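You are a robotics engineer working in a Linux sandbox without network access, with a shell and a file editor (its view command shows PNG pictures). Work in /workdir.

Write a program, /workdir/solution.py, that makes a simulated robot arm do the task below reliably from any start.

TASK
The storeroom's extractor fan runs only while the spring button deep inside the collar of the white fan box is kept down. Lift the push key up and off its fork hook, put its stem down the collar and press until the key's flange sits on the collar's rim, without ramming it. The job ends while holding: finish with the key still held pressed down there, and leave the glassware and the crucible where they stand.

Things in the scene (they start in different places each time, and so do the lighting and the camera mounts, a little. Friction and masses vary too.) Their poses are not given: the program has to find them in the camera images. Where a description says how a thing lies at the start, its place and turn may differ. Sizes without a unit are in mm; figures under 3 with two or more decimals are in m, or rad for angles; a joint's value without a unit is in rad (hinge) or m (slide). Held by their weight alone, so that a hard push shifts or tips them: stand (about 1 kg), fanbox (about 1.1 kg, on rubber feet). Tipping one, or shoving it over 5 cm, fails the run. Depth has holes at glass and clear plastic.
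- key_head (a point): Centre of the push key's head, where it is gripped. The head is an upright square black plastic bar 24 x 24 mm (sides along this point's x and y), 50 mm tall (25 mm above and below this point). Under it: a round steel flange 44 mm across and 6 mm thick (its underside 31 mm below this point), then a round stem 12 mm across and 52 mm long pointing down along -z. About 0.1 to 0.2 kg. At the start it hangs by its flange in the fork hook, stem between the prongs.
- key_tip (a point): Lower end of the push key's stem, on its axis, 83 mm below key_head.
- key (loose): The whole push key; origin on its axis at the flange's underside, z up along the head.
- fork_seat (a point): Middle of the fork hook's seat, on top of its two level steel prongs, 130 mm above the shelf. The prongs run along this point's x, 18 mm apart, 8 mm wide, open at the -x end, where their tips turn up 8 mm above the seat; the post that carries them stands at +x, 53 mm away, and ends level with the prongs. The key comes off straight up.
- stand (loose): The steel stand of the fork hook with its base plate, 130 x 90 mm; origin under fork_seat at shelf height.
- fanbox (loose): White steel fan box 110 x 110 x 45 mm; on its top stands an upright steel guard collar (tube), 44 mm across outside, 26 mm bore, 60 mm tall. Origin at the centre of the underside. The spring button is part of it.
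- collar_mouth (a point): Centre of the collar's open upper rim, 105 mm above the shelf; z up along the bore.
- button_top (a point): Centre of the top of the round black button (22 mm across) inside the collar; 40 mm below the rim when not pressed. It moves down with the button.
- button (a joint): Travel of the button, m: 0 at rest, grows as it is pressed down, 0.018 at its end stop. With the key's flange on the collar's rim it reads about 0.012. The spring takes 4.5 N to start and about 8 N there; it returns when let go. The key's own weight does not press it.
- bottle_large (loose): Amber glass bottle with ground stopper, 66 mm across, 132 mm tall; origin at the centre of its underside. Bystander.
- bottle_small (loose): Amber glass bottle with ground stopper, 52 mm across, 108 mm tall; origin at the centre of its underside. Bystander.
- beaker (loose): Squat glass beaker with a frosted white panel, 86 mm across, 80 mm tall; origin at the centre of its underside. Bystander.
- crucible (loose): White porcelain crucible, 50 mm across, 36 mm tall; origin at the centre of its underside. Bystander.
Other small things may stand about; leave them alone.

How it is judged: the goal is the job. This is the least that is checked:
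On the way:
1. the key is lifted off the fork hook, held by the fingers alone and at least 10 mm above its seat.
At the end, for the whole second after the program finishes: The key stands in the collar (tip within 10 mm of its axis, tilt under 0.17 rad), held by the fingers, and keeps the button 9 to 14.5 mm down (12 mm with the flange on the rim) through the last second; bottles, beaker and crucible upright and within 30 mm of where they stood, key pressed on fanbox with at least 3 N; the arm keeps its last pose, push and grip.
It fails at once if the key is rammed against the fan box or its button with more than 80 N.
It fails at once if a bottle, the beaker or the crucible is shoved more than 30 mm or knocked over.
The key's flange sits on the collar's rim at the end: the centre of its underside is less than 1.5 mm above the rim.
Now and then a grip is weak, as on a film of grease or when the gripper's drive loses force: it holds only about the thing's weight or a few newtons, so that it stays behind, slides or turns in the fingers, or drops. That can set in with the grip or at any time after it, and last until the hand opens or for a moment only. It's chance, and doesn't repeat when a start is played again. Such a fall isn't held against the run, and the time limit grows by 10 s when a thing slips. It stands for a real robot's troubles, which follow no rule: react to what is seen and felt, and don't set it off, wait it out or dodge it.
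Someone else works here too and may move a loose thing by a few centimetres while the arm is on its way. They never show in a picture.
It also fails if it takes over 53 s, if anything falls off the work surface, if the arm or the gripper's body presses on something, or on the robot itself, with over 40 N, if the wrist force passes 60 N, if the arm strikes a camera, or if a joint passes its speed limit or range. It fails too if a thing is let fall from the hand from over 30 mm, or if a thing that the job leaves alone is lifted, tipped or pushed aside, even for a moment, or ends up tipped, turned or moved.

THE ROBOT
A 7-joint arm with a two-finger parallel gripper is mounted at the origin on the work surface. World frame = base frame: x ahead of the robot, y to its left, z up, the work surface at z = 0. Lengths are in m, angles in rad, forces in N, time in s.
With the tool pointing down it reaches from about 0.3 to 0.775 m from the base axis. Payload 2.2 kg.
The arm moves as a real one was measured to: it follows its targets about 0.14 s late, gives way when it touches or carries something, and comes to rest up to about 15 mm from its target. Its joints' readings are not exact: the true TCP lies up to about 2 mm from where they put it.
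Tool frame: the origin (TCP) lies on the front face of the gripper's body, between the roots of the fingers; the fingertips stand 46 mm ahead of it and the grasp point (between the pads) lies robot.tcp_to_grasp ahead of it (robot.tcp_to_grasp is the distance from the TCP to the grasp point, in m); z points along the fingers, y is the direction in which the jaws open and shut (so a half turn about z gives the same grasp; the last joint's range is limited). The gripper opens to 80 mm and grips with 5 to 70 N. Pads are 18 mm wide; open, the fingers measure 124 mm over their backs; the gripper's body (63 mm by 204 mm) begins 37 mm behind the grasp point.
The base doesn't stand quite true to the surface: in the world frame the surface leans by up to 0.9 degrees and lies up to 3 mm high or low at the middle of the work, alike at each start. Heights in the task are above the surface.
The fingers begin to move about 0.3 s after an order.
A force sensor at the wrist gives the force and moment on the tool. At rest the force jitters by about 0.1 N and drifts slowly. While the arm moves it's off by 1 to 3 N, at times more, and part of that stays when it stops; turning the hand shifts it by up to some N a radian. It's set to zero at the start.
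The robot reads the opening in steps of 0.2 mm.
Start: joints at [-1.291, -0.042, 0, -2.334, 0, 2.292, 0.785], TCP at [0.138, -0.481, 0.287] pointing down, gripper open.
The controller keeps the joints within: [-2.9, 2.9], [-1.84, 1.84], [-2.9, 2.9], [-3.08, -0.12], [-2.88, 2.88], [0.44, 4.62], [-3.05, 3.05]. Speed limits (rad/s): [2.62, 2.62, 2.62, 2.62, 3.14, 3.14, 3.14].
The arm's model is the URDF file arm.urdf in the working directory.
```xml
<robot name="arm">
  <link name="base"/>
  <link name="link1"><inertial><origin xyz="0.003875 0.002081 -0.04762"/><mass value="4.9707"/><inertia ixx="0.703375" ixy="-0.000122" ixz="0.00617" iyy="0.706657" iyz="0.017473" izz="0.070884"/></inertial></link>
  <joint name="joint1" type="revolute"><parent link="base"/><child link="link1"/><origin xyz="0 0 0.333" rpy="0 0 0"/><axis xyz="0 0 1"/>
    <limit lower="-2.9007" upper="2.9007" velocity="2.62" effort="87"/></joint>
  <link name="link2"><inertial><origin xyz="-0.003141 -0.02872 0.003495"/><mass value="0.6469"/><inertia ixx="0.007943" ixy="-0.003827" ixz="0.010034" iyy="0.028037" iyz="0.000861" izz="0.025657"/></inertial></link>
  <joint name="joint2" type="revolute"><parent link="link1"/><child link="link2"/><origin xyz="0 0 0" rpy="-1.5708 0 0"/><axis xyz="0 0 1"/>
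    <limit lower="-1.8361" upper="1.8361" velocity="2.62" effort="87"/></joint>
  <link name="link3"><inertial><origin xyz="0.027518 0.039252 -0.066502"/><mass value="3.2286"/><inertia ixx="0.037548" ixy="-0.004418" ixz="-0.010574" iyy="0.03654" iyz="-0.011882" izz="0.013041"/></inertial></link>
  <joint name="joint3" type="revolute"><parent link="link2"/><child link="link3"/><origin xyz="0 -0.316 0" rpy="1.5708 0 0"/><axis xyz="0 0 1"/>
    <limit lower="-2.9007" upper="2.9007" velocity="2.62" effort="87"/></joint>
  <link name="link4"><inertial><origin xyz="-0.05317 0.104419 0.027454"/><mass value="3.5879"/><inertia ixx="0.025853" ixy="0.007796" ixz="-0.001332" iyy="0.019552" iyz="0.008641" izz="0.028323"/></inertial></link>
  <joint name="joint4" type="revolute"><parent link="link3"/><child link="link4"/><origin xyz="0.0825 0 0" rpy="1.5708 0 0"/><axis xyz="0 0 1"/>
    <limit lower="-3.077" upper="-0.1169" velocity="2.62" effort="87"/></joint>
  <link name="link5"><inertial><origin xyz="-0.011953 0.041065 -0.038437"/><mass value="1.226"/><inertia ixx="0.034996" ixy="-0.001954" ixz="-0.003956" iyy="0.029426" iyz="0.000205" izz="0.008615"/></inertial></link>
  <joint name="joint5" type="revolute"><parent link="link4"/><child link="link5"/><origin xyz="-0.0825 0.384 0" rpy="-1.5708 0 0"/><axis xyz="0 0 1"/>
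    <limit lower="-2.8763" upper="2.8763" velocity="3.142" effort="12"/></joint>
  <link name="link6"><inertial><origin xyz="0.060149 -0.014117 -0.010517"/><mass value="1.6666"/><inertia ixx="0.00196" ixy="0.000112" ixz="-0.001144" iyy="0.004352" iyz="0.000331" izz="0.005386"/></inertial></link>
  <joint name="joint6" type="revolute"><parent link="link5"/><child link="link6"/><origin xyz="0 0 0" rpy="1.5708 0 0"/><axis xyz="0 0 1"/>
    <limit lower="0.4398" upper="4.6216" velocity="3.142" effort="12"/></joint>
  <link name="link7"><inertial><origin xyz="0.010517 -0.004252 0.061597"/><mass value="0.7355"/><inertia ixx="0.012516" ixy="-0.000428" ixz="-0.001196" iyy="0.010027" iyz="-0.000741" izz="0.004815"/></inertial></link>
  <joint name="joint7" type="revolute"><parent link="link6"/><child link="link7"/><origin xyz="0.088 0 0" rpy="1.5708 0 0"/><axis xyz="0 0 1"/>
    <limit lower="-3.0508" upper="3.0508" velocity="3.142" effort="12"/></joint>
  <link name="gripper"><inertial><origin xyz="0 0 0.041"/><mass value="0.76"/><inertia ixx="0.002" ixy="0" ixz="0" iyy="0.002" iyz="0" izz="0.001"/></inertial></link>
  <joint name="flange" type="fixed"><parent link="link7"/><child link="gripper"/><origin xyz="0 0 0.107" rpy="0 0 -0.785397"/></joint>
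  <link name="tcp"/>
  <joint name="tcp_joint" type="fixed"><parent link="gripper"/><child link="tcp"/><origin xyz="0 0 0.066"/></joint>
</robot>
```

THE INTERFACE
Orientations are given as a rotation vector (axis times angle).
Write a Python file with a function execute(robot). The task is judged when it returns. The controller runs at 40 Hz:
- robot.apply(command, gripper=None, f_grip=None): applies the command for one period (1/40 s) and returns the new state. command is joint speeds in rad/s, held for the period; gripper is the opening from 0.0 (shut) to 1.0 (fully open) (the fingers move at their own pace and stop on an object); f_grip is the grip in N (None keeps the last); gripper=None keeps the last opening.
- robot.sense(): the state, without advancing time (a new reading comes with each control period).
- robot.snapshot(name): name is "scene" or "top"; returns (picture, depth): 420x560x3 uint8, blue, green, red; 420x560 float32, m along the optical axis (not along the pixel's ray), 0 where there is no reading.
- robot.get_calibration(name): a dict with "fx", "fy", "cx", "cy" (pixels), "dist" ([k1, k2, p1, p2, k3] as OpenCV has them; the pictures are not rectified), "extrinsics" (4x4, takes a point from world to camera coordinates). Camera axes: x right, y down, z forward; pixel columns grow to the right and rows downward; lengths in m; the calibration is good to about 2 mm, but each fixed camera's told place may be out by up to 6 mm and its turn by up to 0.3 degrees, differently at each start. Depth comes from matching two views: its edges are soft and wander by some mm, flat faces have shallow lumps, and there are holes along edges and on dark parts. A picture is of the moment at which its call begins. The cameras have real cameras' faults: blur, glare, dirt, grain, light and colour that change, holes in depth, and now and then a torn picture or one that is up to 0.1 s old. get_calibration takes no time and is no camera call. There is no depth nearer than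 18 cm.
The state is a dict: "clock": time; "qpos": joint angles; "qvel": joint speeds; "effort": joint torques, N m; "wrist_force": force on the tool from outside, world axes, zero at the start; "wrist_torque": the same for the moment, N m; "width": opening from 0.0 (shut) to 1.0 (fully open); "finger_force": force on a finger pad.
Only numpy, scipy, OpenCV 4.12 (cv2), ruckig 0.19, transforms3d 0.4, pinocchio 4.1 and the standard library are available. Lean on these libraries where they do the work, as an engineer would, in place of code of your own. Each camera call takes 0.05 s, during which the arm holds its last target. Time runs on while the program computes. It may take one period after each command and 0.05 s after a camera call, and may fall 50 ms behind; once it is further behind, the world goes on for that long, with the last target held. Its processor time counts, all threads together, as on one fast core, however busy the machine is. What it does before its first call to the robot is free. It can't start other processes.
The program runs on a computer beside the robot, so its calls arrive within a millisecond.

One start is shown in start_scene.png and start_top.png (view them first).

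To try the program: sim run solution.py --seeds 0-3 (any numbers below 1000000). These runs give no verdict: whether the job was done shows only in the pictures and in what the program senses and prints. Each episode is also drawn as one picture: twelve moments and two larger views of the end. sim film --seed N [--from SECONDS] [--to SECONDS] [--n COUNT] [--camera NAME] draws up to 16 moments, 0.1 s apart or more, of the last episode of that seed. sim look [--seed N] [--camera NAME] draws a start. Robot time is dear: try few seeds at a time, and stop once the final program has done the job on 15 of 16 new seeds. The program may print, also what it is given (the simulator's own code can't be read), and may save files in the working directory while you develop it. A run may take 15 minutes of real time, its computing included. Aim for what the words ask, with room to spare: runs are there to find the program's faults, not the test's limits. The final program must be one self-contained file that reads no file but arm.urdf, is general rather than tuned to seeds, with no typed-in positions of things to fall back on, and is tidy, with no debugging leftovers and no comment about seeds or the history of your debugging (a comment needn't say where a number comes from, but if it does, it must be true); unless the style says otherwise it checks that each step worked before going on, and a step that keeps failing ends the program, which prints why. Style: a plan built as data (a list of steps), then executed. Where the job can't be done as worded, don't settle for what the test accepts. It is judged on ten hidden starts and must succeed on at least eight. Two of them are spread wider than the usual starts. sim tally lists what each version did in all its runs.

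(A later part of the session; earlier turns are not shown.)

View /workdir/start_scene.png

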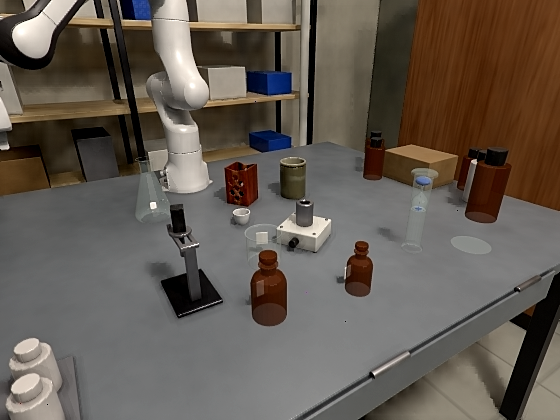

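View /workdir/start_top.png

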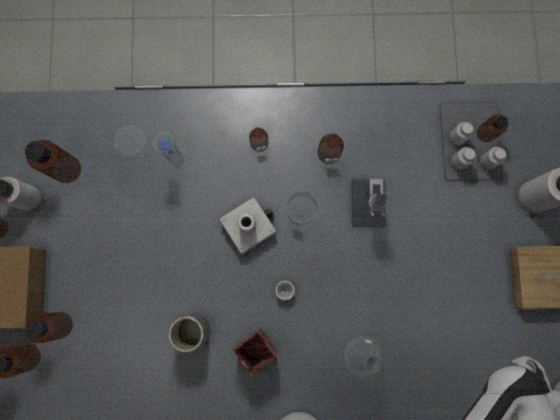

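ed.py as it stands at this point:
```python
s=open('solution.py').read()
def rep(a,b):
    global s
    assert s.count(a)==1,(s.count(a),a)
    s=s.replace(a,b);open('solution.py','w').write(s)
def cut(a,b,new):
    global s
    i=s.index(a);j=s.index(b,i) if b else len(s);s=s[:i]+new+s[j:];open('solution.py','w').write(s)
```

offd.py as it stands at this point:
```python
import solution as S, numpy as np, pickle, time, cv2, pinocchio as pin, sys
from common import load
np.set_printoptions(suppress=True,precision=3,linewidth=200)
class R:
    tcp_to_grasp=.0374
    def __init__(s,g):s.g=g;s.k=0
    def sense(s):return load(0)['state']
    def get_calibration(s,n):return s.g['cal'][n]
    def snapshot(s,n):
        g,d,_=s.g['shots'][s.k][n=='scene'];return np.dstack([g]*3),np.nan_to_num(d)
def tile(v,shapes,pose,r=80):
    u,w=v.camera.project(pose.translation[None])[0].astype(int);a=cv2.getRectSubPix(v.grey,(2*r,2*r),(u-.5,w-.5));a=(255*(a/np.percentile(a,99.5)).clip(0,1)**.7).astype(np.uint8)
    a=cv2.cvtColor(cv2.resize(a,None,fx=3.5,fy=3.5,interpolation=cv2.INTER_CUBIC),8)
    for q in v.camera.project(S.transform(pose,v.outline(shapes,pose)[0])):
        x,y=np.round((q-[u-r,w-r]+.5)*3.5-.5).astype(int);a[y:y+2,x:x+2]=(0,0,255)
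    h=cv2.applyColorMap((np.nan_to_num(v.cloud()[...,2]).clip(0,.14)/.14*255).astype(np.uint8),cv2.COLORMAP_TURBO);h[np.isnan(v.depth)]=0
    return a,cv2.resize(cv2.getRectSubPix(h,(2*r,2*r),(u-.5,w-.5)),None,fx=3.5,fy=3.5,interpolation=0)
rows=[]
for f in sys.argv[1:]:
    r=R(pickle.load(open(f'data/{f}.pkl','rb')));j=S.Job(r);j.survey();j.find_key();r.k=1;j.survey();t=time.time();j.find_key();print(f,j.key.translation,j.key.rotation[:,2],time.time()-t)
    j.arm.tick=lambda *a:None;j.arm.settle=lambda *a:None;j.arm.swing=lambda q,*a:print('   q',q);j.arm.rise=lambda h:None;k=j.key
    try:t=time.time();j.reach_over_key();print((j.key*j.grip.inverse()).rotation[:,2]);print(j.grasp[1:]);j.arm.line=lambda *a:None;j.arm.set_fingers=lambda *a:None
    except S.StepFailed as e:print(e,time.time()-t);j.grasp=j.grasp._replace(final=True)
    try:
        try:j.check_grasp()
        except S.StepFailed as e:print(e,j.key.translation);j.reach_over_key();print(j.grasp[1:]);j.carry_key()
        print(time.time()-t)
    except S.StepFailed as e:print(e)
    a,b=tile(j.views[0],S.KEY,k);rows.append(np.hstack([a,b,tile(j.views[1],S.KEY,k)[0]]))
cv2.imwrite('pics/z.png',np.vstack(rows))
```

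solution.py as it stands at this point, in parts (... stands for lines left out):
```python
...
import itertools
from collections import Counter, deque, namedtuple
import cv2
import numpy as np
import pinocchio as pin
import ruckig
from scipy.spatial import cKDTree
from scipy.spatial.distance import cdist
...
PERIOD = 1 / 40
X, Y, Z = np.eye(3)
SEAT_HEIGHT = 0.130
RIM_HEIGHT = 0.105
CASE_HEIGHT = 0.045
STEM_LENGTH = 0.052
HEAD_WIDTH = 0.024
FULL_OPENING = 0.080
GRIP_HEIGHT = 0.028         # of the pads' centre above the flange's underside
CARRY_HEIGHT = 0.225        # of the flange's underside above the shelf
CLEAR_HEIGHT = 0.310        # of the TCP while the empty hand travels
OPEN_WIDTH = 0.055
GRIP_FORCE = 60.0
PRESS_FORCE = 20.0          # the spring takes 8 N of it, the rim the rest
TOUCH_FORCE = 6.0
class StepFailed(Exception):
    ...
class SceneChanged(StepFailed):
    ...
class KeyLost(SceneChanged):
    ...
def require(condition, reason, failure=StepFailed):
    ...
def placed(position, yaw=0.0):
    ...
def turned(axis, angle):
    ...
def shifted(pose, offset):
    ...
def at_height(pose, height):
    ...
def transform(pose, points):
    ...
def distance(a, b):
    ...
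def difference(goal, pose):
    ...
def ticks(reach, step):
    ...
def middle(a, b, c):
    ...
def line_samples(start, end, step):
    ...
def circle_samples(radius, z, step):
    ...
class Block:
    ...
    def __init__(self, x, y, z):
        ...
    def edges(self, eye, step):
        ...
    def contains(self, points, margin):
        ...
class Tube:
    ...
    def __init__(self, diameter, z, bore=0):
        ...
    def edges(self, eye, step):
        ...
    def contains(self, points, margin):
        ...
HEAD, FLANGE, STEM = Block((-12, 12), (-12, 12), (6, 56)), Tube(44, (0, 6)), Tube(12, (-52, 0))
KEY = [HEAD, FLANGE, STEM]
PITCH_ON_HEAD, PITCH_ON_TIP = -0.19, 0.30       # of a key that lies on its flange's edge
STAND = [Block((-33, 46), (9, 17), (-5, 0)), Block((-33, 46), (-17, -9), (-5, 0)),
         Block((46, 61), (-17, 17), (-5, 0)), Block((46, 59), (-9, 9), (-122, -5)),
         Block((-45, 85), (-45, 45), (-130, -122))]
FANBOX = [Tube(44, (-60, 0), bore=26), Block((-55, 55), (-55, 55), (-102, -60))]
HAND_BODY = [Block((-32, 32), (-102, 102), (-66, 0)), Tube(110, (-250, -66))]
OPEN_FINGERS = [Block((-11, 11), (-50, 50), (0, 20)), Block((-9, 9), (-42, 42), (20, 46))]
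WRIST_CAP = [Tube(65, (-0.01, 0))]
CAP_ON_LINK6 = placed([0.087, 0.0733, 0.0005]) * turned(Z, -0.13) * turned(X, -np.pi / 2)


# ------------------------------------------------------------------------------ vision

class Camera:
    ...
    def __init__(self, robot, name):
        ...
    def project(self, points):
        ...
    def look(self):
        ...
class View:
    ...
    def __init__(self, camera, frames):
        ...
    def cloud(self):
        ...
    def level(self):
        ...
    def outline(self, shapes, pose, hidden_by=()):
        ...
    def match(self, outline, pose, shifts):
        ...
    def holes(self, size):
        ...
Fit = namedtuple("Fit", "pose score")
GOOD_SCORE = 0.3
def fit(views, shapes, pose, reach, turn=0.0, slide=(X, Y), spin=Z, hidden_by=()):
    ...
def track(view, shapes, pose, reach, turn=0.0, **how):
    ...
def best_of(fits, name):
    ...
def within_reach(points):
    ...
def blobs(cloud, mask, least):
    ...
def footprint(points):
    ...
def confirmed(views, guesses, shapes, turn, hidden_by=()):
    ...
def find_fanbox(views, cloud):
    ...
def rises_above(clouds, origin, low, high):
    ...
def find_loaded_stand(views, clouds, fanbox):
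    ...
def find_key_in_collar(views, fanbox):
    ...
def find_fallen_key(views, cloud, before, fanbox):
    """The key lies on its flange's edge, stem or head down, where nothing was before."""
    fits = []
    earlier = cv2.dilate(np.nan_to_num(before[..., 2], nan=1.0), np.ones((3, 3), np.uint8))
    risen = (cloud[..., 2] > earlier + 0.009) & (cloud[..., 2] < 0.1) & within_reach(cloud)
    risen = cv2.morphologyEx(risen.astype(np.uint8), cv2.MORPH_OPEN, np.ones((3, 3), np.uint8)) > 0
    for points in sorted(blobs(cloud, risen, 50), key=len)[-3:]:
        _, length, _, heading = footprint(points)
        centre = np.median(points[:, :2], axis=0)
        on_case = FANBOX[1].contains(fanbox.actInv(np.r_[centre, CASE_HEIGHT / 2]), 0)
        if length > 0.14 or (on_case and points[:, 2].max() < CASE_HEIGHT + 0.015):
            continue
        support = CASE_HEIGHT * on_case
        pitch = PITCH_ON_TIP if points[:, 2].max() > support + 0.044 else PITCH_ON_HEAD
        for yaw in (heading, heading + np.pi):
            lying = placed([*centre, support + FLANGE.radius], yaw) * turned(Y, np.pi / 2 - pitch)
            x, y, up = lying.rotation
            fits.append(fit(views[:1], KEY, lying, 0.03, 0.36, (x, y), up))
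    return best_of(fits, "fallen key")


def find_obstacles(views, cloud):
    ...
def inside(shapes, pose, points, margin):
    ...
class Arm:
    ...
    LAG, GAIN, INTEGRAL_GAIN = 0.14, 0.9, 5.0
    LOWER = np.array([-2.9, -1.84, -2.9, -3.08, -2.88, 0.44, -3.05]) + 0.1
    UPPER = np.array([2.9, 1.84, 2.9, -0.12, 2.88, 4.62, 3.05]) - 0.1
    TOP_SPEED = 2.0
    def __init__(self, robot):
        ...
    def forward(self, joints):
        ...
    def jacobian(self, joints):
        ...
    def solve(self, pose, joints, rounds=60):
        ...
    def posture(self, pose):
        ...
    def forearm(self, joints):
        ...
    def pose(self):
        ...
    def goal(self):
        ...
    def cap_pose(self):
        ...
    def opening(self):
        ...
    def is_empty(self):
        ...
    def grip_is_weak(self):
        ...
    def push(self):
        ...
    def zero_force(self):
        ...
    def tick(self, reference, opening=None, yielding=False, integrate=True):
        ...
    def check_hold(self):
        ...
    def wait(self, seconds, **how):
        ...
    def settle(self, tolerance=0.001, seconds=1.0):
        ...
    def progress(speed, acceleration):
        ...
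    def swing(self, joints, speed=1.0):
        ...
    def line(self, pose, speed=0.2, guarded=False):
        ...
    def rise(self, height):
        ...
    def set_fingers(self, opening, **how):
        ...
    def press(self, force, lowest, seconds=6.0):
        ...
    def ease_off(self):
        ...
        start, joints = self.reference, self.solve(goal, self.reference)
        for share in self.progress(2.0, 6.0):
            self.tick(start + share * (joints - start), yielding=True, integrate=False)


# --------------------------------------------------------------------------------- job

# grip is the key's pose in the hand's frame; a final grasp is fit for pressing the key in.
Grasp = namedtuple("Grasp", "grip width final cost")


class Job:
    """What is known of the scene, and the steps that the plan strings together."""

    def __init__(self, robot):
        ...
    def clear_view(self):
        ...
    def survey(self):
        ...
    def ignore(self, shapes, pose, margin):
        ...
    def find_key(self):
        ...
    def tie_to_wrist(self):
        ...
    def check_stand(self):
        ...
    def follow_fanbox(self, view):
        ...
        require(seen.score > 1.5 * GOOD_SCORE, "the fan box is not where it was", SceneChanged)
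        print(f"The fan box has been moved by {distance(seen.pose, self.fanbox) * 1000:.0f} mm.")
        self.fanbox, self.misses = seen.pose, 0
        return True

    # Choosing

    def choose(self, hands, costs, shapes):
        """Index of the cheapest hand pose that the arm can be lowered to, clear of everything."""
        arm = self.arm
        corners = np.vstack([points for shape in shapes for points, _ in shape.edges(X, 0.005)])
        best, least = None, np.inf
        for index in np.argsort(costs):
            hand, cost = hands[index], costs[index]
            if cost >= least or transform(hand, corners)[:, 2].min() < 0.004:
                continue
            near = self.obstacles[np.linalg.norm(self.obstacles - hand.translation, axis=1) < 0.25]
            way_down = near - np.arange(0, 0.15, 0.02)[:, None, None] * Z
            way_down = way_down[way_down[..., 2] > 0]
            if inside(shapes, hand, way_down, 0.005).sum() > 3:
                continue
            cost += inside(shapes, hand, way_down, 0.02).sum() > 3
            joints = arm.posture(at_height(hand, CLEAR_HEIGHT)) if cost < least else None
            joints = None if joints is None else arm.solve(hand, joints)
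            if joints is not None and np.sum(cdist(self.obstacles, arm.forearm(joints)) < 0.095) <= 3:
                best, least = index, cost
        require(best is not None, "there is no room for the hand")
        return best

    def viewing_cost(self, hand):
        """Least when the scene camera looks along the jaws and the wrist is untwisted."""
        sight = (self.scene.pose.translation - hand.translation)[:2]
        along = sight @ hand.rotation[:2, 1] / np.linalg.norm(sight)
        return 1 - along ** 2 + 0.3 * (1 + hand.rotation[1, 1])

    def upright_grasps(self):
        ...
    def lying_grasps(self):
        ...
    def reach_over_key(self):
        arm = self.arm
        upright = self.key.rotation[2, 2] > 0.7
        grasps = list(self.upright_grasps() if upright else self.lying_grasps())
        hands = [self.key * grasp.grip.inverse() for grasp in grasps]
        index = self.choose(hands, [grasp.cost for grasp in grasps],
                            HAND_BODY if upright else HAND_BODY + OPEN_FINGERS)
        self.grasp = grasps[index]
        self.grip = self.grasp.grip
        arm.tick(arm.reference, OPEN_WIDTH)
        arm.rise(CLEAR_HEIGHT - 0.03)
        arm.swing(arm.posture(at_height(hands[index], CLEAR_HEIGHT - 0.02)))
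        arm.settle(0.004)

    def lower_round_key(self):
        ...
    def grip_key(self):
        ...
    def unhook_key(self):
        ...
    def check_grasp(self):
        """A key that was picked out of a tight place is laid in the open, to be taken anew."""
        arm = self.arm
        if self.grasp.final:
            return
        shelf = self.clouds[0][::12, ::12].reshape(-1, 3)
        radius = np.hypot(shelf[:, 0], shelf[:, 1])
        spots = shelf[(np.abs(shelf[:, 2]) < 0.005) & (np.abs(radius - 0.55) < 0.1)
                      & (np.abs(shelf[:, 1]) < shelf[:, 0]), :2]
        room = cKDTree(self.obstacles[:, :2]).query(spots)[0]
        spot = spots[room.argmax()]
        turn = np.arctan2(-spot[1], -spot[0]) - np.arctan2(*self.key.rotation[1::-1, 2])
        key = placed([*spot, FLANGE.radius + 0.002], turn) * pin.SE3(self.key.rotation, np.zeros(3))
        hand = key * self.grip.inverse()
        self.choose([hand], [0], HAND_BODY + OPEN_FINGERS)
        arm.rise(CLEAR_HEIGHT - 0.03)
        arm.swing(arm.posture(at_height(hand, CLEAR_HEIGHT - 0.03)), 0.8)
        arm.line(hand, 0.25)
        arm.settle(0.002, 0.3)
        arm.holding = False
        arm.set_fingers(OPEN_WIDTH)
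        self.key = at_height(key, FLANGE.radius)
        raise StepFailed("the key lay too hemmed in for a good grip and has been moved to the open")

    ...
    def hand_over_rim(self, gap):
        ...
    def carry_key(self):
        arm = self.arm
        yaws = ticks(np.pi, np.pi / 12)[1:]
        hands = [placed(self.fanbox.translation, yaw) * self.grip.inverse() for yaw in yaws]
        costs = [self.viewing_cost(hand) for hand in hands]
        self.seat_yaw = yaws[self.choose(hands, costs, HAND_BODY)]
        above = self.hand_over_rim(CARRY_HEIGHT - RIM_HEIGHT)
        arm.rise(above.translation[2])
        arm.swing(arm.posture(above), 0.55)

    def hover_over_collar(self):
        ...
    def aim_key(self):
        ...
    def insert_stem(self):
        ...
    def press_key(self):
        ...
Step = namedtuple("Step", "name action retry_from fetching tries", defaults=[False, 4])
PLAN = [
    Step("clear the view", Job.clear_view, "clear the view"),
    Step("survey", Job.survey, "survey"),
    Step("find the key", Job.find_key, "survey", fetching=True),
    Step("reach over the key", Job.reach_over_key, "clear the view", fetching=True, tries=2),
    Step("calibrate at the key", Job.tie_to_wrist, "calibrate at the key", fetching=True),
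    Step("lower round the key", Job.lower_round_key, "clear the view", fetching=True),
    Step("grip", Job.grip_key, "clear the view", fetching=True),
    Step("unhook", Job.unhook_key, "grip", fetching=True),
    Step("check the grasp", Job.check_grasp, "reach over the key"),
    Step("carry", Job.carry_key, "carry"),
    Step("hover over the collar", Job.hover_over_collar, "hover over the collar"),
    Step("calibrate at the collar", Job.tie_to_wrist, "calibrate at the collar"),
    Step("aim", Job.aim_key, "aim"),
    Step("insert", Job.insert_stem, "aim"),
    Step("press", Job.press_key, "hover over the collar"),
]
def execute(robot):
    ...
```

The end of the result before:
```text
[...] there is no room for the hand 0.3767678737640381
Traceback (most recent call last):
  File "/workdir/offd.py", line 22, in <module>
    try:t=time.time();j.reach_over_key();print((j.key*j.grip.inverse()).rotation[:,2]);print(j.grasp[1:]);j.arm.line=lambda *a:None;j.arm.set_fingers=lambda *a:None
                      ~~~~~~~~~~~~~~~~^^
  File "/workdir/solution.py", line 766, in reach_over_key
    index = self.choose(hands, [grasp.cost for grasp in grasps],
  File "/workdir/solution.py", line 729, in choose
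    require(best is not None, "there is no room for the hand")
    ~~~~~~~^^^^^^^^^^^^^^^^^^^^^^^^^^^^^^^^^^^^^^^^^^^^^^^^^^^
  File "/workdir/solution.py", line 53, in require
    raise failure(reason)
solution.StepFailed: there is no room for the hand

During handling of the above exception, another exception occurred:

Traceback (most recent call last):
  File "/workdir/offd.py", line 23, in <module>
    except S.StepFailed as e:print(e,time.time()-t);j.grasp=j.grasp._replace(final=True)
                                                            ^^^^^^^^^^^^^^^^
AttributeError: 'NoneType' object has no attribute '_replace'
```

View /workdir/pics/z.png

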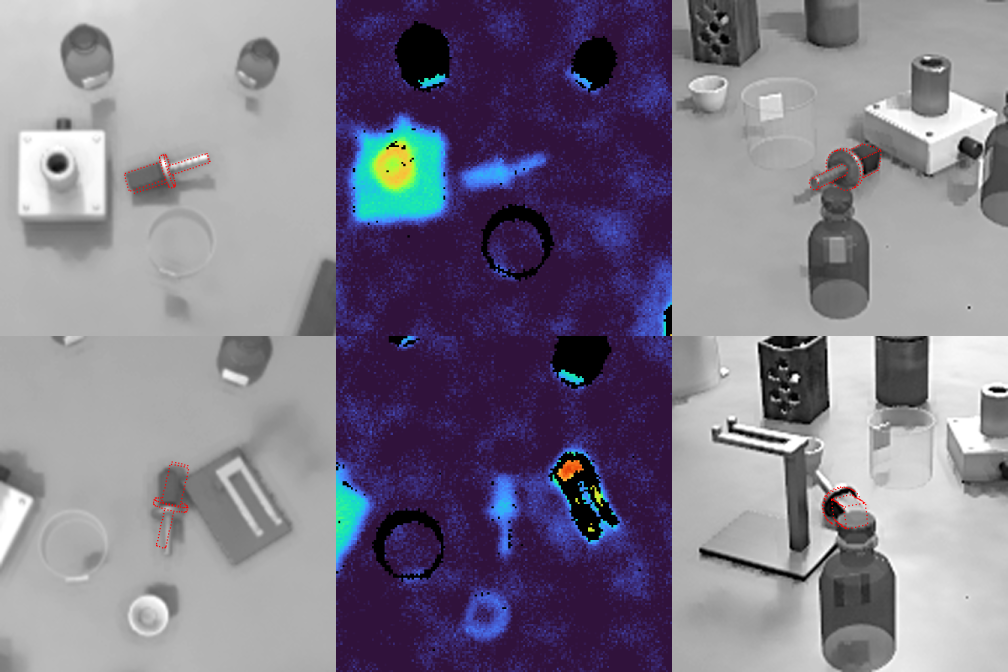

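```bash
cd /workdir; python3 - <<'E'
from ed import *
rep("fit(views[:1], KEY, lying","fit(views, KEY, lying")
cut("    def choose","    def viewing_cost",'''    def crowding(self, hand, shapes):
        """0 if the hand can be lowered to a pose freely, 1 if narrowly, infinite if not at all."""
        edges = np.vstack([points for shape in shapes for points, _ in shape.edges(X, 0.005)])
        near = self.obstacles[np.linalg.norm(self.obstacles - hand.translation, axis=1) < 0.25]
        way_down = near - np.arange(0, 0.15, 0.02)[:, None, None] * Z
        way_down = way_down[way_down[..., 2] > 0]
        if transform(hand, edges)[:, 2].min() < 0.004 or inside(shapes, hand, way_down, 0.005).sum() > 3:
            return np.inf
        joints = self.arm.posture(at_height(hand, CLEAR_HEIGHT))
        joints = None if joints is None else self.arm.solve(hand, joints)
        if joints is None or np.sum(cdist(self.obstacles, self.arm.forearm(joints)) < 0.095) > 3:
            return np.inf
        return int(inside(shapes, hand, way_down, 0.02).sum() > 3)

''')
rep('''# grip is the key's''','''def cheapest(options, cost, surcharge):
    """The option of least cost plus surcharge; the surcharge is worked out only where needed."""
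    best, least = None, np.inf
    for option in sorted(options, key=cost):
        if cost(option) < least and (total := cost(option) + surcharge(option)) < least:
            best, least = option, total
    require(best is not None, "there is no room for the hand")
    return best


# grip is the key's''')
cut("        grasps = list(self.upright","        arm.tick(arm.reference, OPEN_WIDTH)",'''        shapes = HAND_BODY if upright else OPEN_HAND
        self.grasp = cheapest(self.upright_grasps() if upright else self.lying_grasps(),
                              lambda grasp: grasp.cost,
                              lambda grasp: self.crowding(self.key * grasp.grip.inverse(), shapes))
        self.grip = self.grasp.grip
''')
rep("at_height(hands[index], CLEAR_HEIGHT - 0.02)","at_height(self.key * self.grip.inverse(), CLEAR_HEIGHT - 0.02)")
rep("OPEN_FINGERS = [Block((-11, 11), (-50, 50), (0, 20)), Block((-9, 9), (-42, 42), (20, 46))]","OPEN_HAND = HAND_BODY + [Block((-11, 11), (-50, 50), (0, 20)), Block((-9, 9), (-42, 42), (20, 46))]")
cut("        spot = spots[room","        arm.rise(CLEAR_HEIGHT - 0.03)\n        arm.swing(arm.posture(at_height(hand, CLEAR",'''        attitude = pin.SE3(self.key.rotation, np.zeros(3))
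        keys = [placed([*spot, FLANGE.radius + 0.002], turn) * attitude
                for spot in spots[np.argsort(-room)[:24:3]] for turn in ticks(2.4, 0.6)]
        finals = [grasp.grip for grasp in self.lying_grasps() if grasp.final]
        key = cheapest(keys, lambda key: 0.1 * np.linalg.norm(difference(key, self.key)),
                       lambda key: self.crowding(key * self.grip.inverse(), OPEN_HAND)
                       + min(self.crowding(key * grip.inverse(), OPEN_HAND) for grip in finals[-2:]))
        hand = key * self.grip.inverse()
''')
cut("        yaws = ticks(np.pi","        above = self.hand_over",'''        hands = {yaw: placed(self.fanbox.translation, yaw) * self.grip.inverse()
                 for yaw in ticks(np.pi, np.pi / 12)[1:]}
        self.seat_yaw = cheapest(hands, lambda yaw: self.viewing_cost(hands[yaw]),
                                 lambda yaw: self.crowding(hands[yaw], HAND_BODY))
''')
E
sed -i 's/j.grasp=j.grasp._replace(final=True)/j.grasp=S.Grasp(0,0,True,0)/' offd.py
OMP_NUM_THREADS=1 python3 offd.py drop4 drop6 drop7 drop5 drop7b drop1; python3 -c "
import cv2;a=cv2.imread('pics/z.png');cv2.imwrite('pics/z.png',cv2.resize(a,None,fx=.6,fy=.6,interpolation=3))"
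```

View /workdir/pics/z.png

```text
drop4 [ 0.731 -0.415  0.022] [-0.778  0.6   -0.189] 0.9333131313323975
there is no room for the hand 0.2607994079589844
0.26084017753601074
drop6 [0.718 0.011 0.022] [ 0.898 -0.397 -0.189] 1.3243863582611084
   q [ 0.038  0.467 -0.001 -1.597  0.006  2.062  1.235]
[ 0.  0. -1.]
(0.012, False, np.float64(1.9542598573150949))
   q [-0.565 -0.004 -0.002 -2.295  0.005  2.287  0.632]
the key lay too hemmed in for a good grip and has been moved to the open [ 0.469 -0.289  0.022]
   q [-0.523  0.653  0.003 -1.259 -0.07   1.214  0.679]
(0.024, True, np.float64(-0.04574014268490518))
   q [-0.609  0.827  0.061 -1.185  0.948  1.553 -1.302]
0.5863006114959717
drop7 [0.648 0.017 0.022] [ 0.501  0.845 -0.189] 1.5302314758300781
   q [ 0.059  0.415 -0.002 -1.679  0.01   2.091 -0.198]
[-0.  0. -1.]
(0.024, False, np.float64(1.9745134809504967))
   q [ 0.576  0.117 -0.003 -2.131  0.011  2.249  0.316]
the key lay too hemmed in for a good grip and has been moved to the open [0.453 0.281 0.022]
   q [ 0.68   0.651  0.015 -1.288 -0.293  1.115  0.428]
(0.024, True, np.float64(-0.025486519049503303))
   q [ 0.128  0.201  0.106 -2.141  1.574  2.731 -1.171]
0.6888301372528076
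drop5 [0.69  0.131 0.022] [-0.605  0.774 -0.189] 1.3774030208587646
there is no room for the hand 0.748986005783081
0.7490336894989014
drop7b [0.635 0.019 0.022] [-0.3    0.935 -0.189] 0.934546947479248
there is no room for the hand 0.4639139175415039
0.46396684646606445
drop1 [0.537 0.003 0.022] [ 0.981 -0.048 -0.189] 1.1025886535644531
there is no room for the hand 0.3347761631011963
0.33481287956237793
```

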